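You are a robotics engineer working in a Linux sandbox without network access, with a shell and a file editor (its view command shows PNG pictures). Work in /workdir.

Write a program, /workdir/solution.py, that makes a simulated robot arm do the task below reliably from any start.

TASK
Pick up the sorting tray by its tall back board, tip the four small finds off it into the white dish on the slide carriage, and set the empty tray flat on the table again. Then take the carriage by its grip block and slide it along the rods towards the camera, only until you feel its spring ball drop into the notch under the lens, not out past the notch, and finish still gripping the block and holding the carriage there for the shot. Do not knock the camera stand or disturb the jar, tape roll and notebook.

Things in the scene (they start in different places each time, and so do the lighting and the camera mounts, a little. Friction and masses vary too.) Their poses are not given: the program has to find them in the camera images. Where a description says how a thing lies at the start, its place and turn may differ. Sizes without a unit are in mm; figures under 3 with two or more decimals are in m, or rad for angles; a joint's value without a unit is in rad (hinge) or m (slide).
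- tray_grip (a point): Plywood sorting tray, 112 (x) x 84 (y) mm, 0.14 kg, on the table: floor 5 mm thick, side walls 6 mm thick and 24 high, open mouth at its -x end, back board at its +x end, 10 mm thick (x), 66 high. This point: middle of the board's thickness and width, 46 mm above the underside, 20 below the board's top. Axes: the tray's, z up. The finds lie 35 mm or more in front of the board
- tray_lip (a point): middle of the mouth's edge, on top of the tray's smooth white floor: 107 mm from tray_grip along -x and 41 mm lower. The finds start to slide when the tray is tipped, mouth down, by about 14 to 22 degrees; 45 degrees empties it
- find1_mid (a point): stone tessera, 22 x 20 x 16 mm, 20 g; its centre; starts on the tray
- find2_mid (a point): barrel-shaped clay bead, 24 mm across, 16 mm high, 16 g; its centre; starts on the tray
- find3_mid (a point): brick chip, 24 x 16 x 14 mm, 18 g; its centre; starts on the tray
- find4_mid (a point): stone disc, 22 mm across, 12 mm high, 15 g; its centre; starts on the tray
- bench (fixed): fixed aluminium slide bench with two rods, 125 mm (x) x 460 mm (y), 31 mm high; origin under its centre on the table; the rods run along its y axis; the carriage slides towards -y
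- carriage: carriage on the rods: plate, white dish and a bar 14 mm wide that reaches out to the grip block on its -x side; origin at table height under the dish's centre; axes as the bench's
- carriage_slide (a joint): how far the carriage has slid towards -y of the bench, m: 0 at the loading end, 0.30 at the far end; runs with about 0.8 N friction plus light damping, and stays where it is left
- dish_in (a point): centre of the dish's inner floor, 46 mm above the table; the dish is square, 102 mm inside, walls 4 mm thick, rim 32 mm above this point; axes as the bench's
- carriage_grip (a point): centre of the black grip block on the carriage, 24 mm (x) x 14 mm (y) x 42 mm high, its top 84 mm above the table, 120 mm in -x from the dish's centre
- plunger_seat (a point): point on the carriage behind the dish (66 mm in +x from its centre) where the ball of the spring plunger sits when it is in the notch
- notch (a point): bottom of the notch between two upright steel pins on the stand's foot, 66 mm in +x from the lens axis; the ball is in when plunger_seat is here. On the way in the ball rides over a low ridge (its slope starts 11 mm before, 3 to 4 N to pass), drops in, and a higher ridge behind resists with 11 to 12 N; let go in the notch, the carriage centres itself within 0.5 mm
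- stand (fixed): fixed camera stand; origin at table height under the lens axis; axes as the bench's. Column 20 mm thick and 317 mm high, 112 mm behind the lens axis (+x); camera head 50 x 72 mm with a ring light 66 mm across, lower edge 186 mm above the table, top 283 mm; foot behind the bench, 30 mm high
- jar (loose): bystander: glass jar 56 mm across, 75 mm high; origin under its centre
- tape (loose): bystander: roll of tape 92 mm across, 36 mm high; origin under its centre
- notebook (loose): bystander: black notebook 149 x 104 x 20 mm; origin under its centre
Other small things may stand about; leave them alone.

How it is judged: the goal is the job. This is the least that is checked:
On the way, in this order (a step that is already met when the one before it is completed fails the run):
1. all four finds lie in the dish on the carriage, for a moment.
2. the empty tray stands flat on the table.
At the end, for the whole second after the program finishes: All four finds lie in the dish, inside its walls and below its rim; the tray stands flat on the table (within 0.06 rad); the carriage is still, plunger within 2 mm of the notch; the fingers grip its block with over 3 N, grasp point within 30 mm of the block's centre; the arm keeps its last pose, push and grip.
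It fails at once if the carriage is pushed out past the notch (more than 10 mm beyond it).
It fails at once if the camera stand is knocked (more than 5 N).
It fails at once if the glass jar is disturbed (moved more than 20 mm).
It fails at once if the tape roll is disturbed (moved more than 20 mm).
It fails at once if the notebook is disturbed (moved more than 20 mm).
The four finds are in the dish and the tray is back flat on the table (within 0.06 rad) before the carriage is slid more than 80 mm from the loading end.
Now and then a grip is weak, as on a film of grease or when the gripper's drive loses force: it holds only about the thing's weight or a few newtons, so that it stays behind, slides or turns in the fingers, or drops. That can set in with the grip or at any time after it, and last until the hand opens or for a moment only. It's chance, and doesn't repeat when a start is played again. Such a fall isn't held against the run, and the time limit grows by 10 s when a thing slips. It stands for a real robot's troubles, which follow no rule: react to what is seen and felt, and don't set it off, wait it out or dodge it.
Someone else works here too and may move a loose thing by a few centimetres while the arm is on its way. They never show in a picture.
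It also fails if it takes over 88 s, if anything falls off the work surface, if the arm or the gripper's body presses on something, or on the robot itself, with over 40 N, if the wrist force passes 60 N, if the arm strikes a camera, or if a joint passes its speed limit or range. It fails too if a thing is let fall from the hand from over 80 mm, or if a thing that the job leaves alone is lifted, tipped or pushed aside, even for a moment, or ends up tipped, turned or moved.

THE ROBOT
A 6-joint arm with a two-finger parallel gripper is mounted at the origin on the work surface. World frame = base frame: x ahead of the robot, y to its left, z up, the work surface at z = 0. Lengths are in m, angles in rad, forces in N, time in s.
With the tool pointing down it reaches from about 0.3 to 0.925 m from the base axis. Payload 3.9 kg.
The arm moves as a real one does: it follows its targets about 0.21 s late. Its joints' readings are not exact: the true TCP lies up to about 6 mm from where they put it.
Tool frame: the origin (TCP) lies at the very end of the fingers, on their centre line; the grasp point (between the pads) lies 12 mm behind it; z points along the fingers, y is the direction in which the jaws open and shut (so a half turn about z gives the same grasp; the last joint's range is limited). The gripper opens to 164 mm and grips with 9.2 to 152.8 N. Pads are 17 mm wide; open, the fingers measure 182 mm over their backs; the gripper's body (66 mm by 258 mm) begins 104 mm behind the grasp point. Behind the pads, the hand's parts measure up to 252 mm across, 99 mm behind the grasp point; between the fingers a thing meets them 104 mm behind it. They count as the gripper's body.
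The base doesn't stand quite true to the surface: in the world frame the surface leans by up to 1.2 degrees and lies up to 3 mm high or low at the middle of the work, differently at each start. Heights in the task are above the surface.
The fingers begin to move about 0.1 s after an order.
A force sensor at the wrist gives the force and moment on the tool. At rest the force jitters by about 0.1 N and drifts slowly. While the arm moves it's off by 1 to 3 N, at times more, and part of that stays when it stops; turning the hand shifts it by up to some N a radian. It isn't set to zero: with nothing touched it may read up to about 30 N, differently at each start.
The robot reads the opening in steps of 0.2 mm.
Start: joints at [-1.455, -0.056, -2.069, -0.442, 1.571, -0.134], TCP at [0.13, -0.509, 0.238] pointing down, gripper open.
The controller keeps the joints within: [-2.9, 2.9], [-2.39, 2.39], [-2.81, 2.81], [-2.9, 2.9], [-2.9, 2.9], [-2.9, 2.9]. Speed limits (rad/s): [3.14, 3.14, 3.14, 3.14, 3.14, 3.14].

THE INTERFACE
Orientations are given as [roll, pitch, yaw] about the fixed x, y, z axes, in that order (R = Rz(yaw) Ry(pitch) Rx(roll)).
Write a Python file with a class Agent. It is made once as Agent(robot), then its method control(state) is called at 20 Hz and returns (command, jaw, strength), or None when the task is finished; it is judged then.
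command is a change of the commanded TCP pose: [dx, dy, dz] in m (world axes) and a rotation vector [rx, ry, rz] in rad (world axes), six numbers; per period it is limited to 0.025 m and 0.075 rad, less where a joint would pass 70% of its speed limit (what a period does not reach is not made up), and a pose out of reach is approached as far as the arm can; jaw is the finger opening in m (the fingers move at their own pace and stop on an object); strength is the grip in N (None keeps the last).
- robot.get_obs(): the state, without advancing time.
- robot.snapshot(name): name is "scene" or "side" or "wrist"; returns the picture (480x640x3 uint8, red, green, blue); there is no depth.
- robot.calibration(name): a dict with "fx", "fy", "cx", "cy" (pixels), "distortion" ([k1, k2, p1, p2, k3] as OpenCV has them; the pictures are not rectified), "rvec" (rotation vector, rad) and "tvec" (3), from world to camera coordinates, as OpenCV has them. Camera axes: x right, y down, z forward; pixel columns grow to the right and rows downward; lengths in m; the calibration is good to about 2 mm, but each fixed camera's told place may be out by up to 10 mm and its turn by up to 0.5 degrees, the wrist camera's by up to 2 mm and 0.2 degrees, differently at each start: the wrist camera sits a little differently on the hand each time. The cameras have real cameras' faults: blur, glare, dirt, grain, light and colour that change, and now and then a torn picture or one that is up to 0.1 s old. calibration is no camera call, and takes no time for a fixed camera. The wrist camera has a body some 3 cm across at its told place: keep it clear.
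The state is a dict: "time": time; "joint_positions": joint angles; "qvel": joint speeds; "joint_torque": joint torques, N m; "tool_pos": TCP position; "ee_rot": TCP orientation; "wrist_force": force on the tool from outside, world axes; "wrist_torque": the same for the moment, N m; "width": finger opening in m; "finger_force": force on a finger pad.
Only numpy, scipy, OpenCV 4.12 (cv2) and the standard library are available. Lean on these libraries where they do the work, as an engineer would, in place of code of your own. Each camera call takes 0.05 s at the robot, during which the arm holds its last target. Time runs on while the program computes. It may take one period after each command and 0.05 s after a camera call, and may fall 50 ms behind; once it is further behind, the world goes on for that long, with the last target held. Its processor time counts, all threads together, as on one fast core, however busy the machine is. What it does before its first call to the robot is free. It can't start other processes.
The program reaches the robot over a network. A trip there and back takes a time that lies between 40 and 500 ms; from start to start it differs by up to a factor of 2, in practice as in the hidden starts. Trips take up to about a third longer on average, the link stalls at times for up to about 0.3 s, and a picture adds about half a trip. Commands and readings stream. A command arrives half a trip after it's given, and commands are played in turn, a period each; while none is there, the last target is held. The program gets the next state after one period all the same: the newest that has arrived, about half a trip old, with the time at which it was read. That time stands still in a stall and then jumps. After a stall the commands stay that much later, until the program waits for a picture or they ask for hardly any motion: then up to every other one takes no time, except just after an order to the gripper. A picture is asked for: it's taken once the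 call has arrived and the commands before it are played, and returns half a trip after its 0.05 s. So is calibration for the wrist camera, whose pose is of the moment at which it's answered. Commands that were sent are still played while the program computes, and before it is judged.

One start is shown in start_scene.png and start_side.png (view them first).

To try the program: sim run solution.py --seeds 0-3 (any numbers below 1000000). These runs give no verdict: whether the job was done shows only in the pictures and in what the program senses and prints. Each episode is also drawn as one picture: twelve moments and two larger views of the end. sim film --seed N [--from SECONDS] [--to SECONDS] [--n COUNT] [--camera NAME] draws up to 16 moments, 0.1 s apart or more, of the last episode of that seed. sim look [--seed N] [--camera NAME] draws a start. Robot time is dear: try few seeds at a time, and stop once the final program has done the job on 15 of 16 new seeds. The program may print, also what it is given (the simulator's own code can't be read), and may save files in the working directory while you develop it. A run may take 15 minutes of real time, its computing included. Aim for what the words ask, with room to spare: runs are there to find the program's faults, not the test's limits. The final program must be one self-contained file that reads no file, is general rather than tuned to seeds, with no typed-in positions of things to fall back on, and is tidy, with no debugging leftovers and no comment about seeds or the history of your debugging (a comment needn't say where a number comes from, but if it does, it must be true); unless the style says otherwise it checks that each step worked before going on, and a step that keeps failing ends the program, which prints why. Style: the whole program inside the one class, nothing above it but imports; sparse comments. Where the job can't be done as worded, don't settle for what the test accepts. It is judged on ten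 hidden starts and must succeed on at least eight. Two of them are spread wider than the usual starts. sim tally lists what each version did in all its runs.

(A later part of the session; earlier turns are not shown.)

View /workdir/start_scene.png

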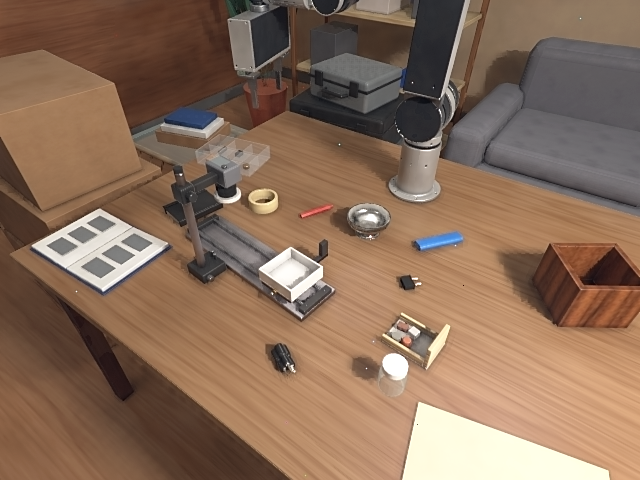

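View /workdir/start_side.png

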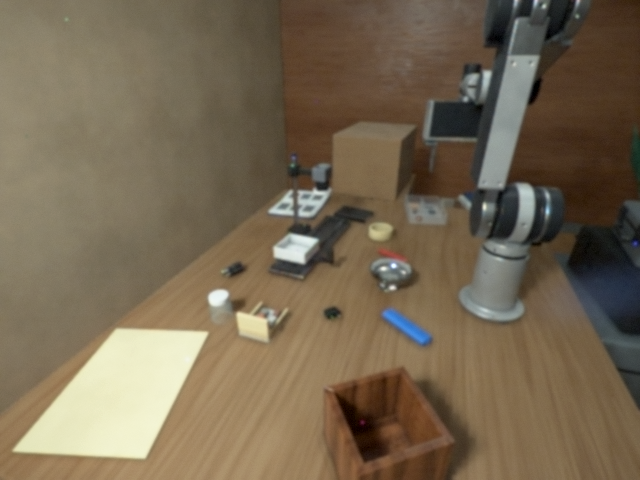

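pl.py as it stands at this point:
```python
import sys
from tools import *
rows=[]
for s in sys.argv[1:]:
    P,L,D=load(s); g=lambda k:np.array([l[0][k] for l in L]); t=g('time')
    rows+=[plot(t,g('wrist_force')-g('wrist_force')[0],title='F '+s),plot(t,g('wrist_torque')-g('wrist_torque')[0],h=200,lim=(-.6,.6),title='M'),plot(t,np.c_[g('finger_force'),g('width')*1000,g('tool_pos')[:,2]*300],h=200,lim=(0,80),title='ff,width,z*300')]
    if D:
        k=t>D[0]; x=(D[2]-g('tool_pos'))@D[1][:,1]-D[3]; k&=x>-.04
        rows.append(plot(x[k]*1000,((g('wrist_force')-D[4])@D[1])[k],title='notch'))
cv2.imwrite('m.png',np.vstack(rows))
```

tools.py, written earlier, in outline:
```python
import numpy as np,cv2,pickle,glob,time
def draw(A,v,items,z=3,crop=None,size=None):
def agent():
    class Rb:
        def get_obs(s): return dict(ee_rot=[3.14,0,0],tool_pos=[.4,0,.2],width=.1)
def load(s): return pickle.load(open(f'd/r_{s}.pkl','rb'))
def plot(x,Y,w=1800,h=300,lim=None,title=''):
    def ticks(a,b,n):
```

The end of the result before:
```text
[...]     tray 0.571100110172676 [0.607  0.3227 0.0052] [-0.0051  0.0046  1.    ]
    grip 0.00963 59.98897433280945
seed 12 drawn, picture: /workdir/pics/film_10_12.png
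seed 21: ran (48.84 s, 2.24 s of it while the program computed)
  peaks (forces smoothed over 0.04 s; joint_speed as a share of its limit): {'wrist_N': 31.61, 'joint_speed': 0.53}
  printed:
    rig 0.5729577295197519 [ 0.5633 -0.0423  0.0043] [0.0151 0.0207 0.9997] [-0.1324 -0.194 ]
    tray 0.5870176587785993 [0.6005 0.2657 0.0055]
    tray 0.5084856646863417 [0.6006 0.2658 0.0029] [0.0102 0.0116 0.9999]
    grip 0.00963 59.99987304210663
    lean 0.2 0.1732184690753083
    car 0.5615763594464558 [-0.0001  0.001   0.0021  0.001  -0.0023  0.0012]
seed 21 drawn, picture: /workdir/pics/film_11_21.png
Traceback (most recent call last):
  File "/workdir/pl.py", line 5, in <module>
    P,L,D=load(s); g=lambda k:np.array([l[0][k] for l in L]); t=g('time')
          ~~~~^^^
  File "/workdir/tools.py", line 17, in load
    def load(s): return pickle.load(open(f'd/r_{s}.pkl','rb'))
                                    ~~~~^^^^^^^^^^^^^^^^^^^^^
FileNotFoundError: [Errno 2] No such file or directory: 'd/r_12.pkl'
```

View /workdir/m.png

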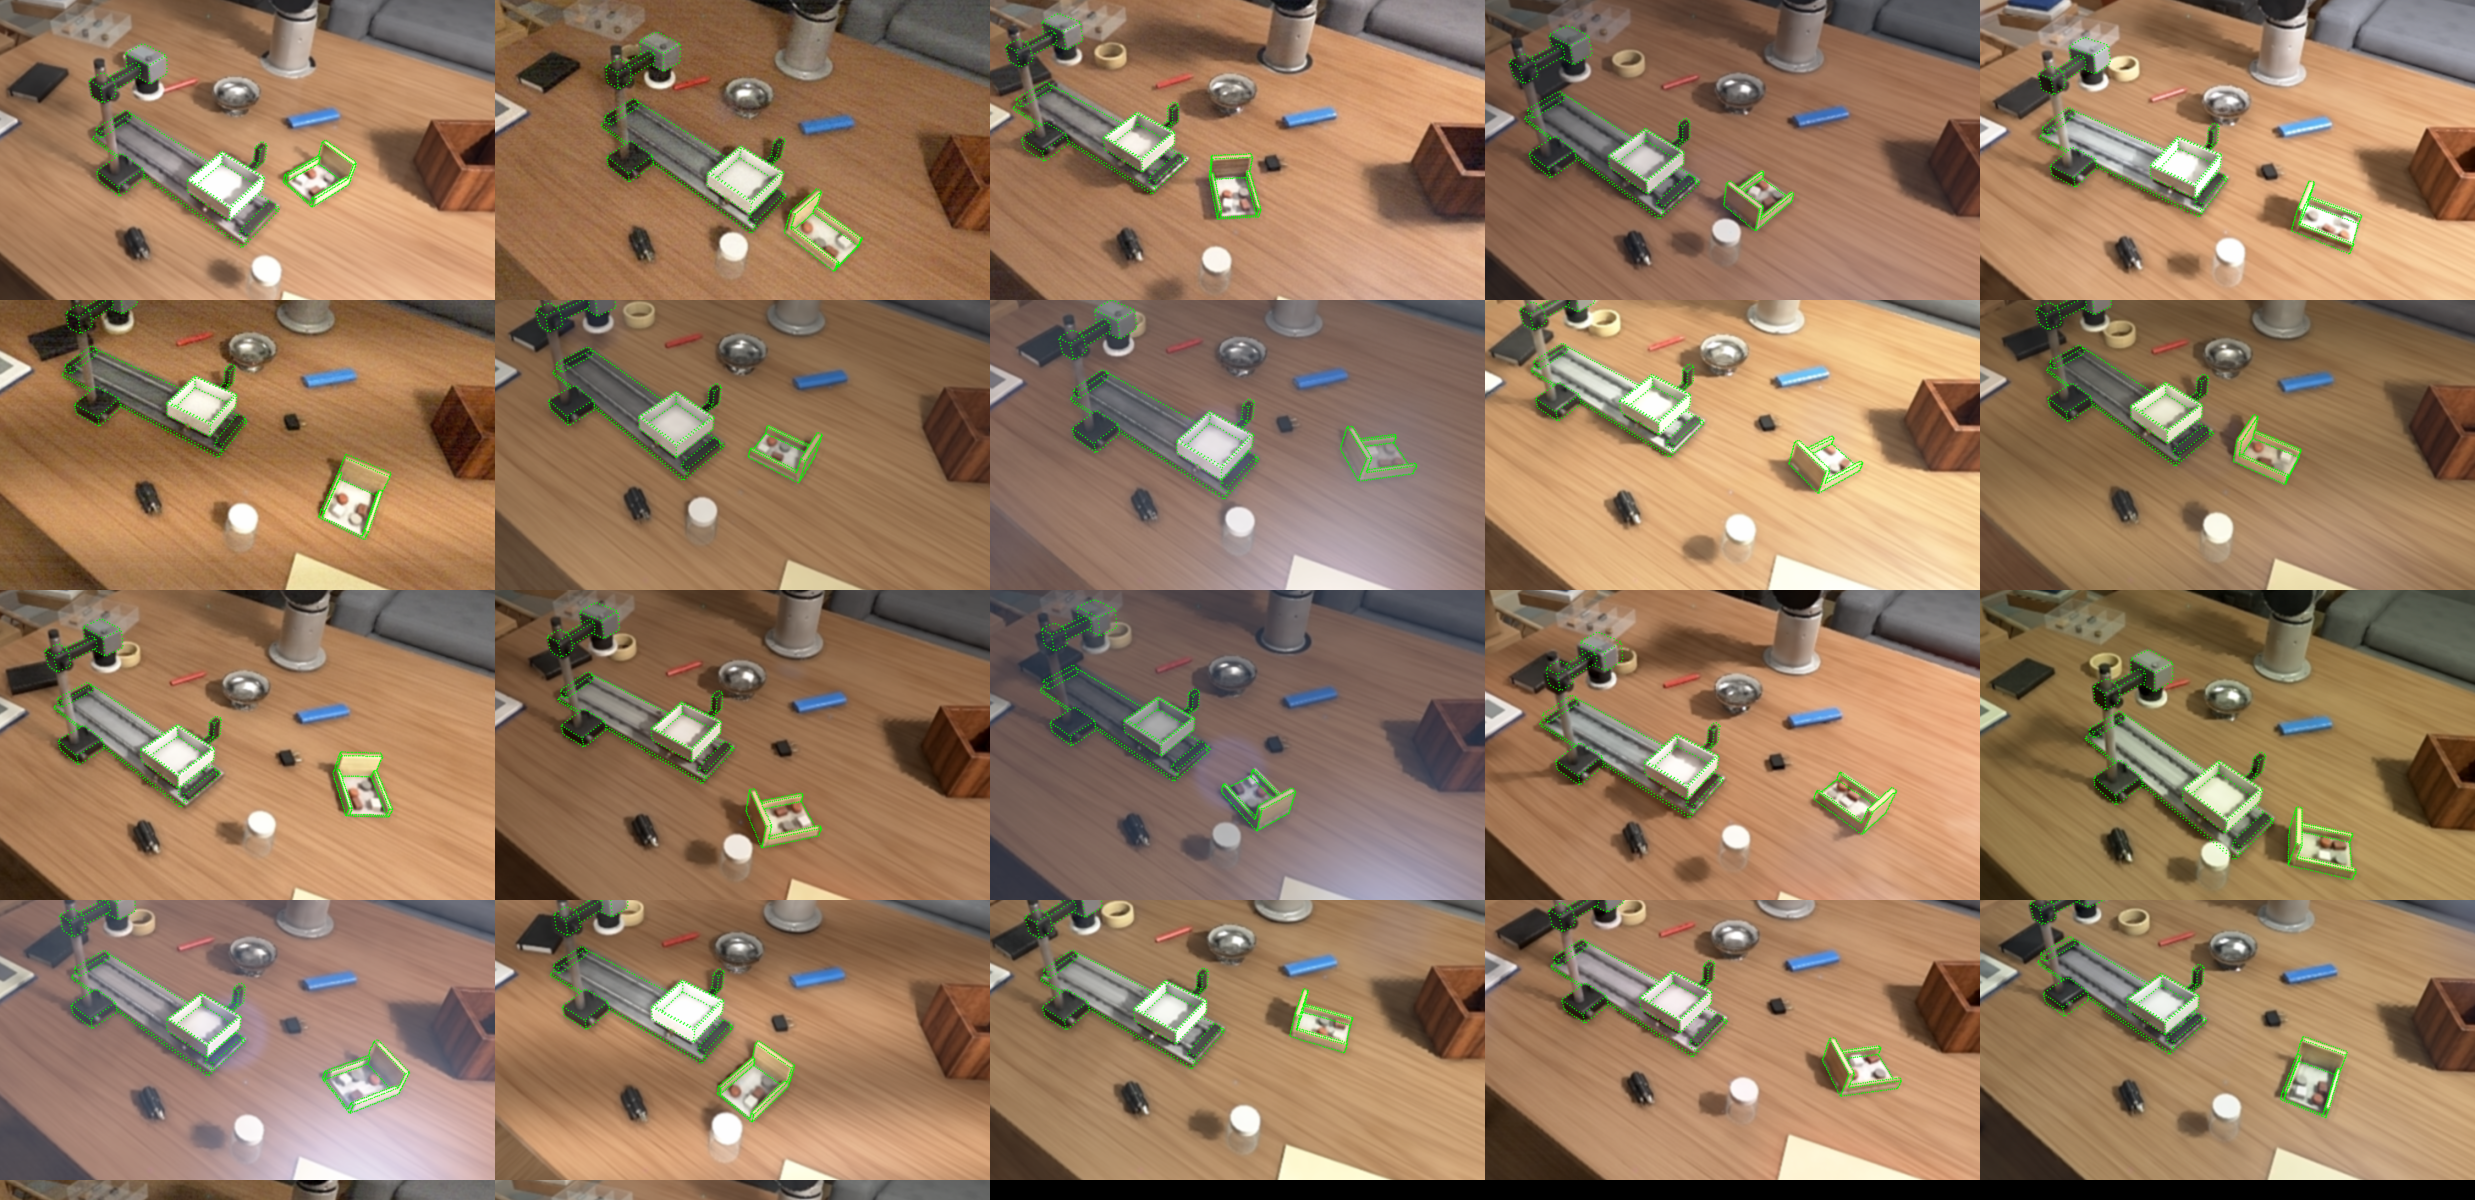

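```bash
cd /workdir; python3 pl.py 7 11 21; python3 -c "
import cv2,numpy as np
m=cv2.imread('m.png'); cv2.imwrite('m.png',np.vstack([np.vstack([m[i*1000:i*1000+300],m[i*1000+700:i*1000+1000]]) for i in range(len(m)//1000)]))"; f=$(sim film --seed 12 --from 14 --to 27 --n 16 --camera wrist | grep -o '/workdir.*png'); cp $f n.png;  f=$(sim film --seed 12 --from 20 --to 27 --n 9 --camera side | grep -o '/workdir.*png'); cp $f o.png
```

View /workdir/m.png

View /workdir/n.png

View /workdir/o.png

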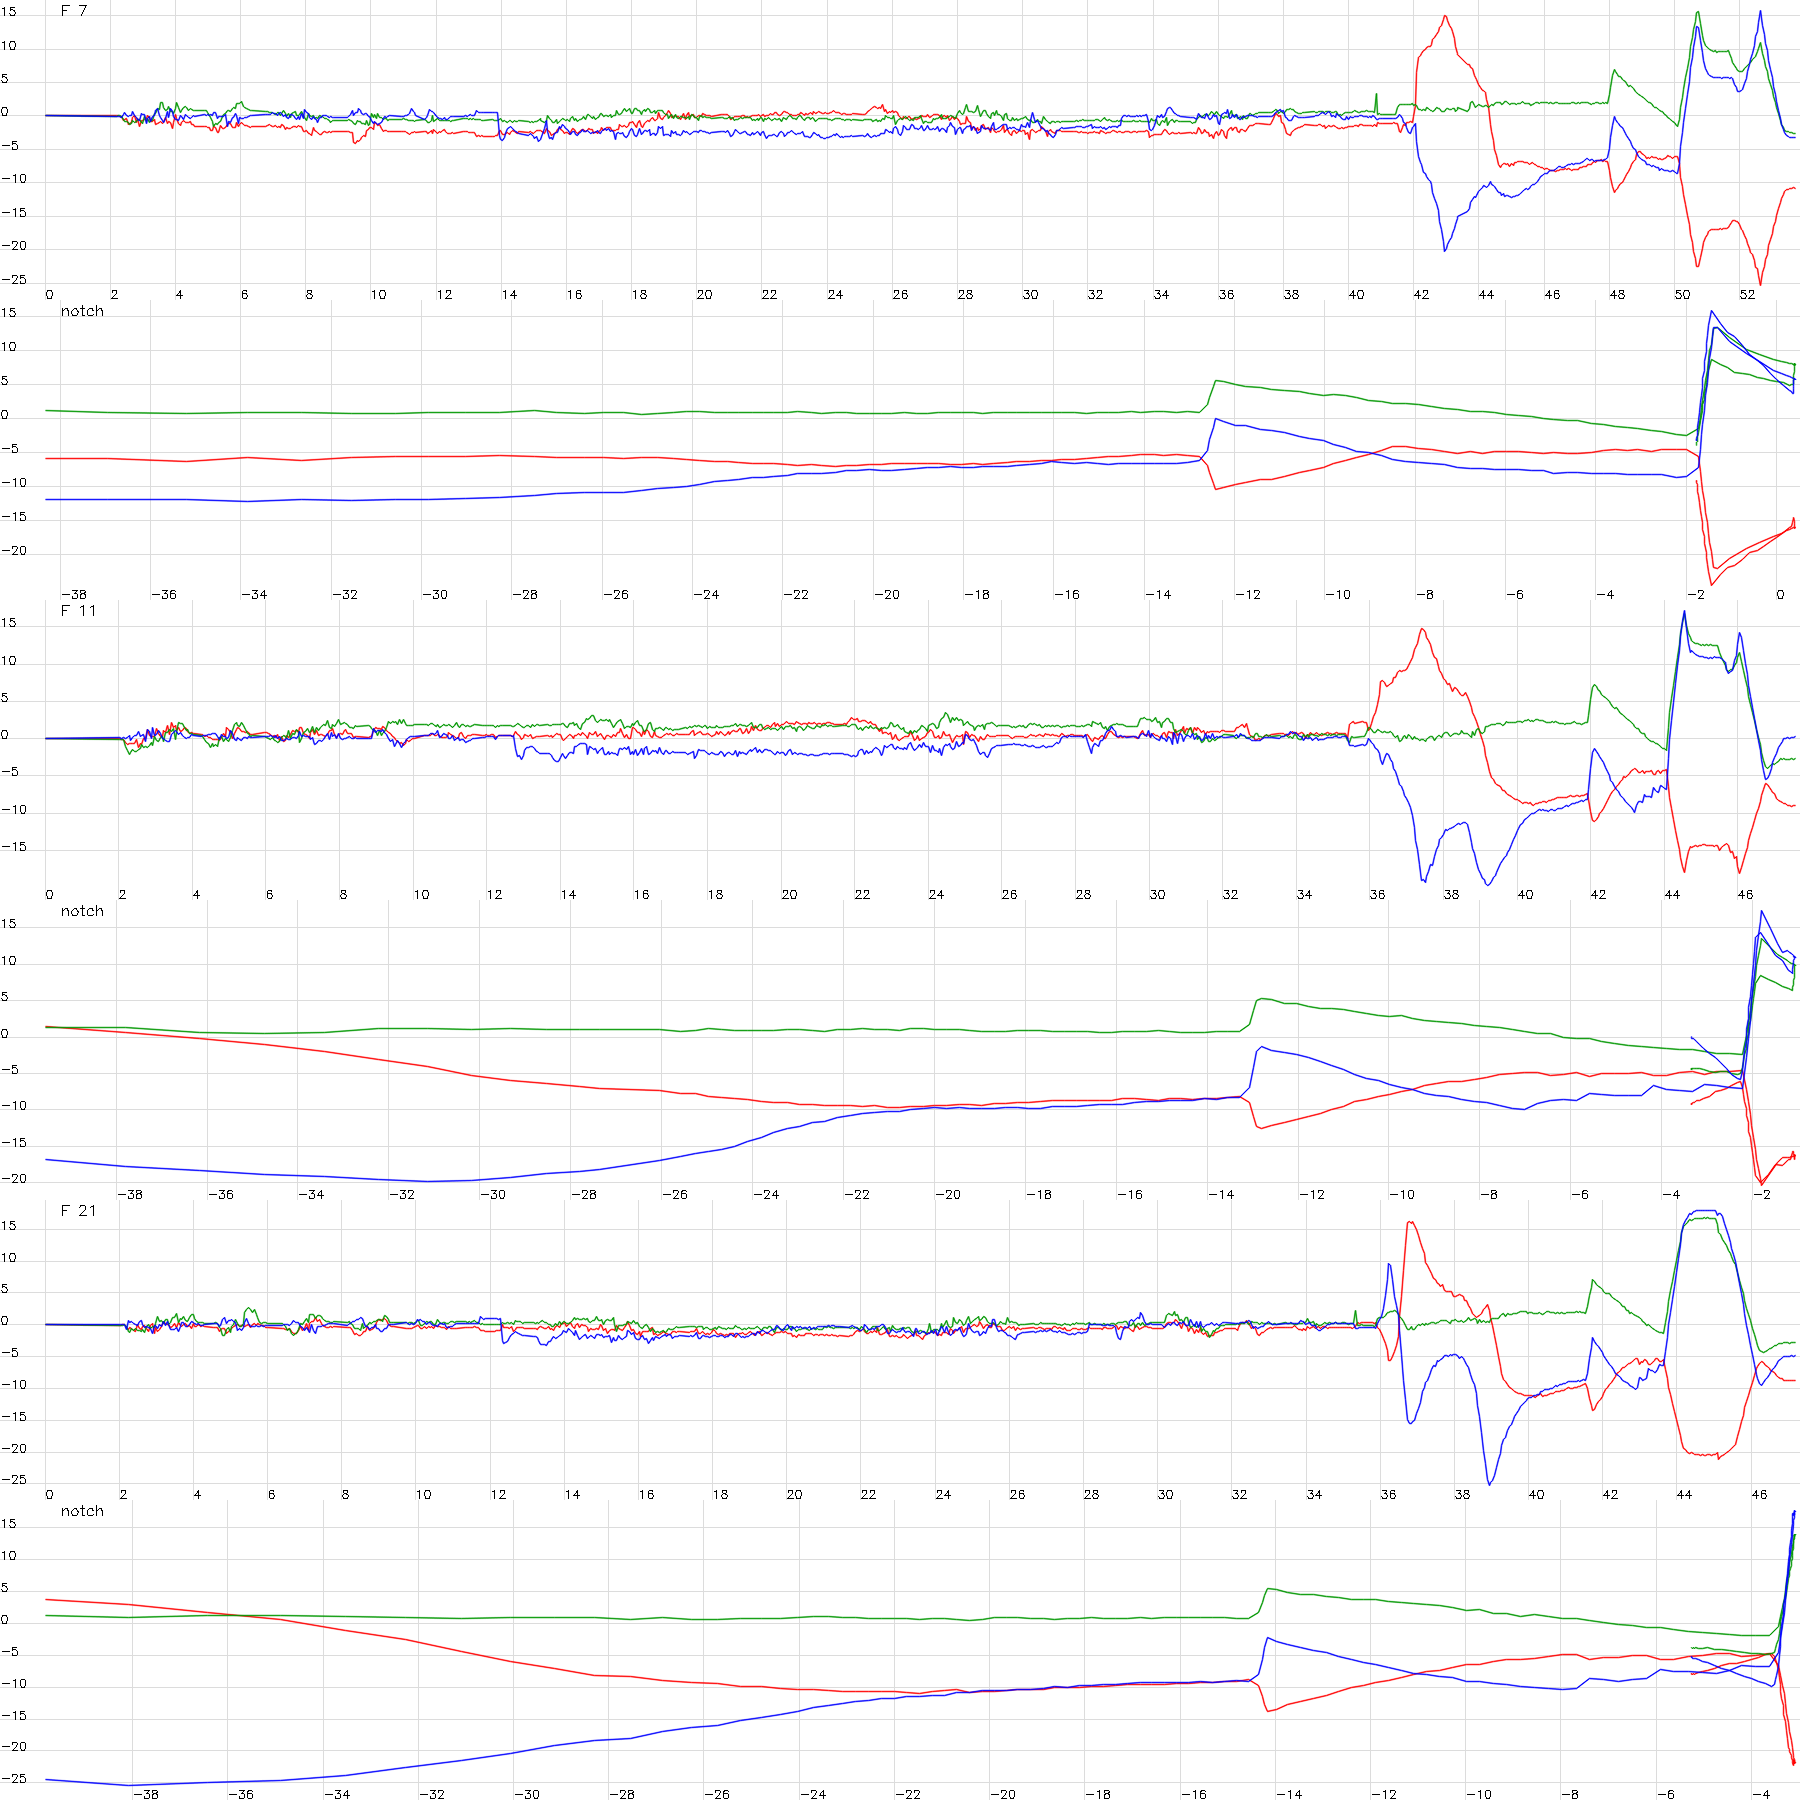

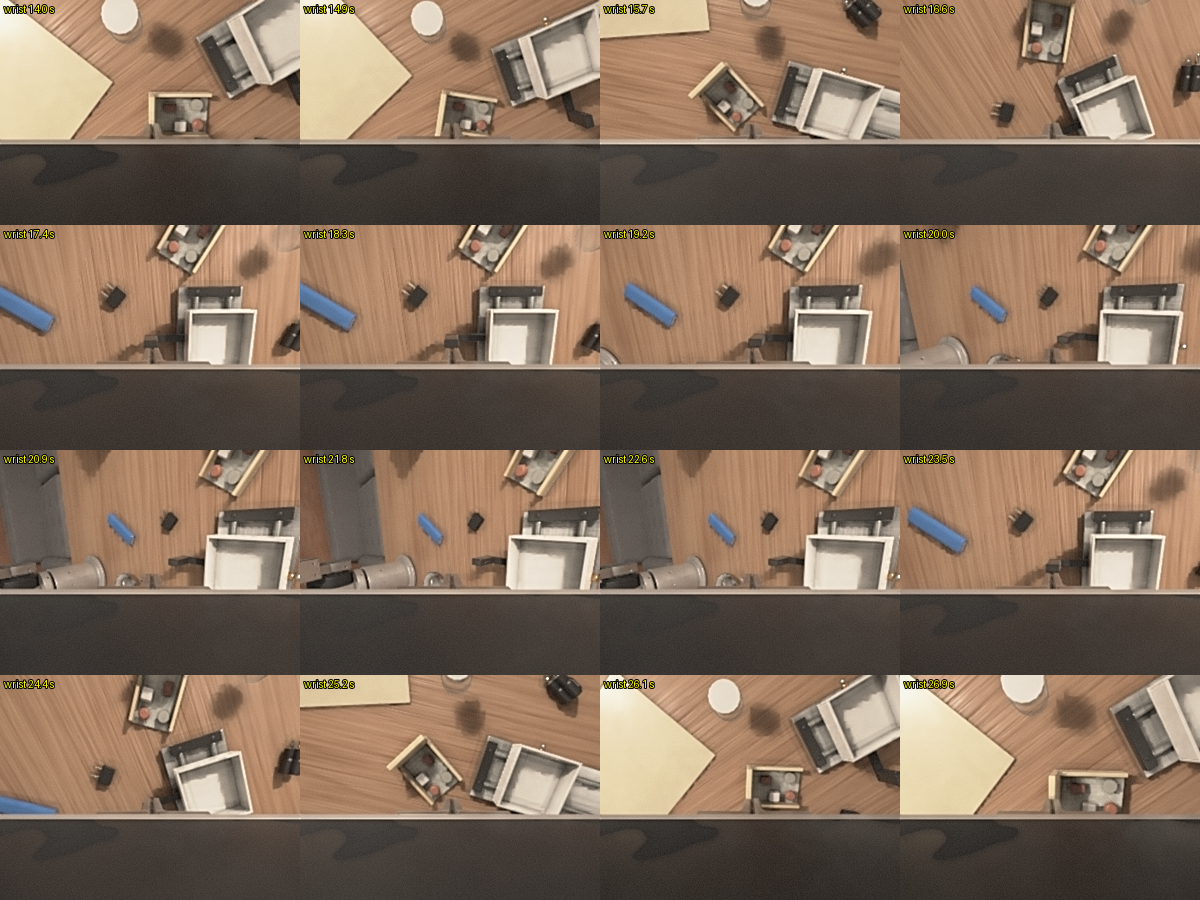

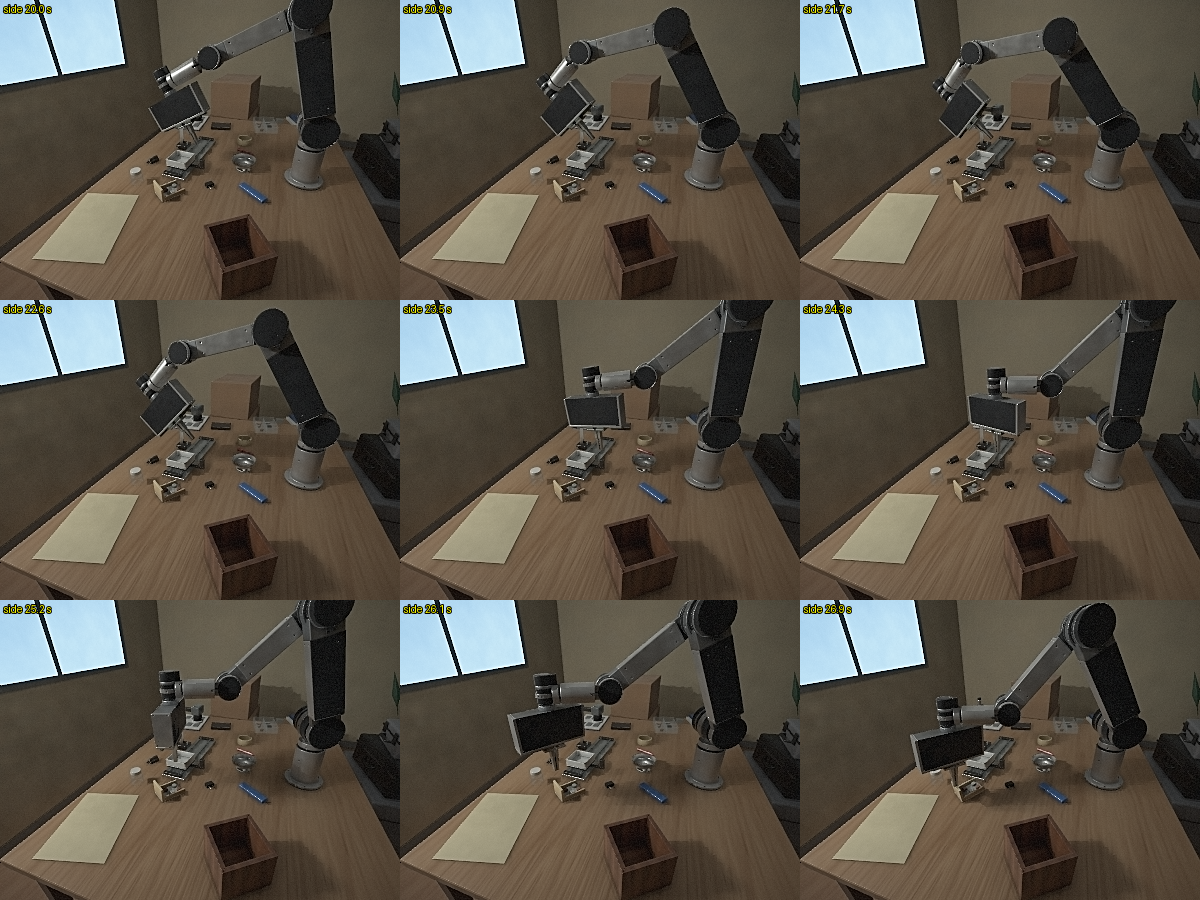

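```bash
cd /workdir; cat > t5.py <<'E'
from tools import *
A=agent(); I=[]
def ortho(v,T,z,r=70):
    y,x=np.meshgrid(np.arange(r,-r,-.5),np.arange(r,-r,-.5)); p=np.dstack([x,y,x*0+z])/1000
    return A.sample(v.rgb,A.project(v,A.apply(T,p))).astype(np.uint8)[...,::-1].copy()
for s in (0,1,7,11,21):
    P=load(s)[0]; V=[A.make_view(*p[:3]) for p in P]; d=P[-1][4]; c=A.pose([-.05,0,0])
    I+=[ortho(V[2],d['carriage'],58),ortho(V[12],d['carriage'],58),ortho(V[13],d['carriage'],58),ortho(V[16],d['carriage']@A.pose([0,d['offsets'][1],0]),58),ortho(V[3],d['tray']@c,18),ortho(V[11],d['tray']@c,18)]
    for i in range(5,11):
        A.state=P[i][3]; T=A.hand()@np.linalg.inv(d['grasp']); F=A.refine([V[i]],A.tray_model,T,[.005,.005,.005,.03,.03,.03],(5,3,2,1.5))
        print(s,i,'%.2f'%A.score([V[i]],A.tray_model,F),A.difference(np.linalg.inv(T)@F,np.eye(4)))
cv2.imwrite('m.png',sheet(I,6))
E
python3 t5.py
```

View /workdir/m.png

```text
0 5 0.45 [ 0.0012 -0.0008  0.0022 -0.0252 -0.0113 -0.0036]
0 6 0.45 [-0.0005 -0.001   0.0029 -0.0255 -0.0109 -0.0007]
0 7 0.45 [-0.0007 -0.0011  0.0032 -0.0279 -0.0091  0.0011]
0 8 0.47 [-0.0009 -0.0007 -0.0006 -0.0412 -0.0105  0.0009]
0 9 0.48 [-0.0011 -0.0012  0.0036 -0.0283 -0.0071  0.0066]
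0 10 0.46 [-0.0008 -0.001   0.0028 -0.0266 -0.0048  0.0008]
1 5 0.50 [-0.0002 -0.0007 -0.002   0.0103  0.0041 -0.0041]
1 6 0.49 [-0.0012 -0.0006 -0.0011  0.0104  0.0052 -0.0019]
1 7 0.49 [-0.0015 -0.0008 -0.0022  0.0135  0.008  -0.003 ]
1 8 0.46 [-0.0005 -0.0004  0.0018 -0.0121 -0.0039  0.0005]
1 9 0.44 [-0.0004 -0.0006  0.0004 -0.      0.0029  0.0018]
1 10 0.48 [-0.0014 -0.0008 -0.0024  0.0118  0.0086 -0.0015]
7 5 0.52 [-0.0009  0.0005 -0.0018  0.0265  0.0003 -0.0034]
7 6 0.53 [ 0.0001  0.0005 -0.0015  0.0267  0.0026 -0.0014]
7 7 0.56 [ 0.0002  0.0006 -0.0011  0.0297  0.0015 -0.0017]
7 8 0.42 [ 0.0002  0.0002 -0.0022  0.0152  0.008  -0.001 ]
7 9 0.33 [ 0.0006 -0.0003 -0.0001 -0.0101  0.002   0.0002]
7 10 0.55 [-0.0001  0.0004 -0.0019  0.0238  0.0036 -0.0021]
11 5 0.48 [ 0.0004 -0.001  -0.0008 -0.0188  0.0092  0.0013]
11 6 0.48 [-0.0029 -0.001  -0.0005 -0.0193  0.011   0.0013]
11 7 0.46 [-0.0025 -0.0011  0.0006 -0.023   0.0037  0.0013]
11 8 0.48 [-0.0017 -0.0005 -0.0009 -0.0277 -0.0049 -0.0003]
11 9 0.51 [-0.0021 -0.001   0.0002 -0.0233  0.0066  0.0019]
11 10 0.47 [-0.0026 -0.0009 -0.0006 -0.0189  0.0077  0.0016]
21 5 0.37 [ 0.0006  0.0006 -0.0009 -0.0045 -0.002   0.0002]
21 6 0.34 [-0.0011  0.0005  0.0002  0.002  -0.0055 -0.0038]
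21 7 0.36 [-0.0019  0.0005 -0.0017 -0.0122  0.0023 -0.0005]
21 8 0.48 [-0.0013  0.001  -0.0018 -0.0087 -0.0024  0.0018]
21 9 0.58 [-0.0014  0.0006 -0.0018 -0.0214  0.006   0.0026]
21 10 0.35 [-0.0015  0.0004 -0.0003 -0.0093 -0.0035 -0.0014]
```

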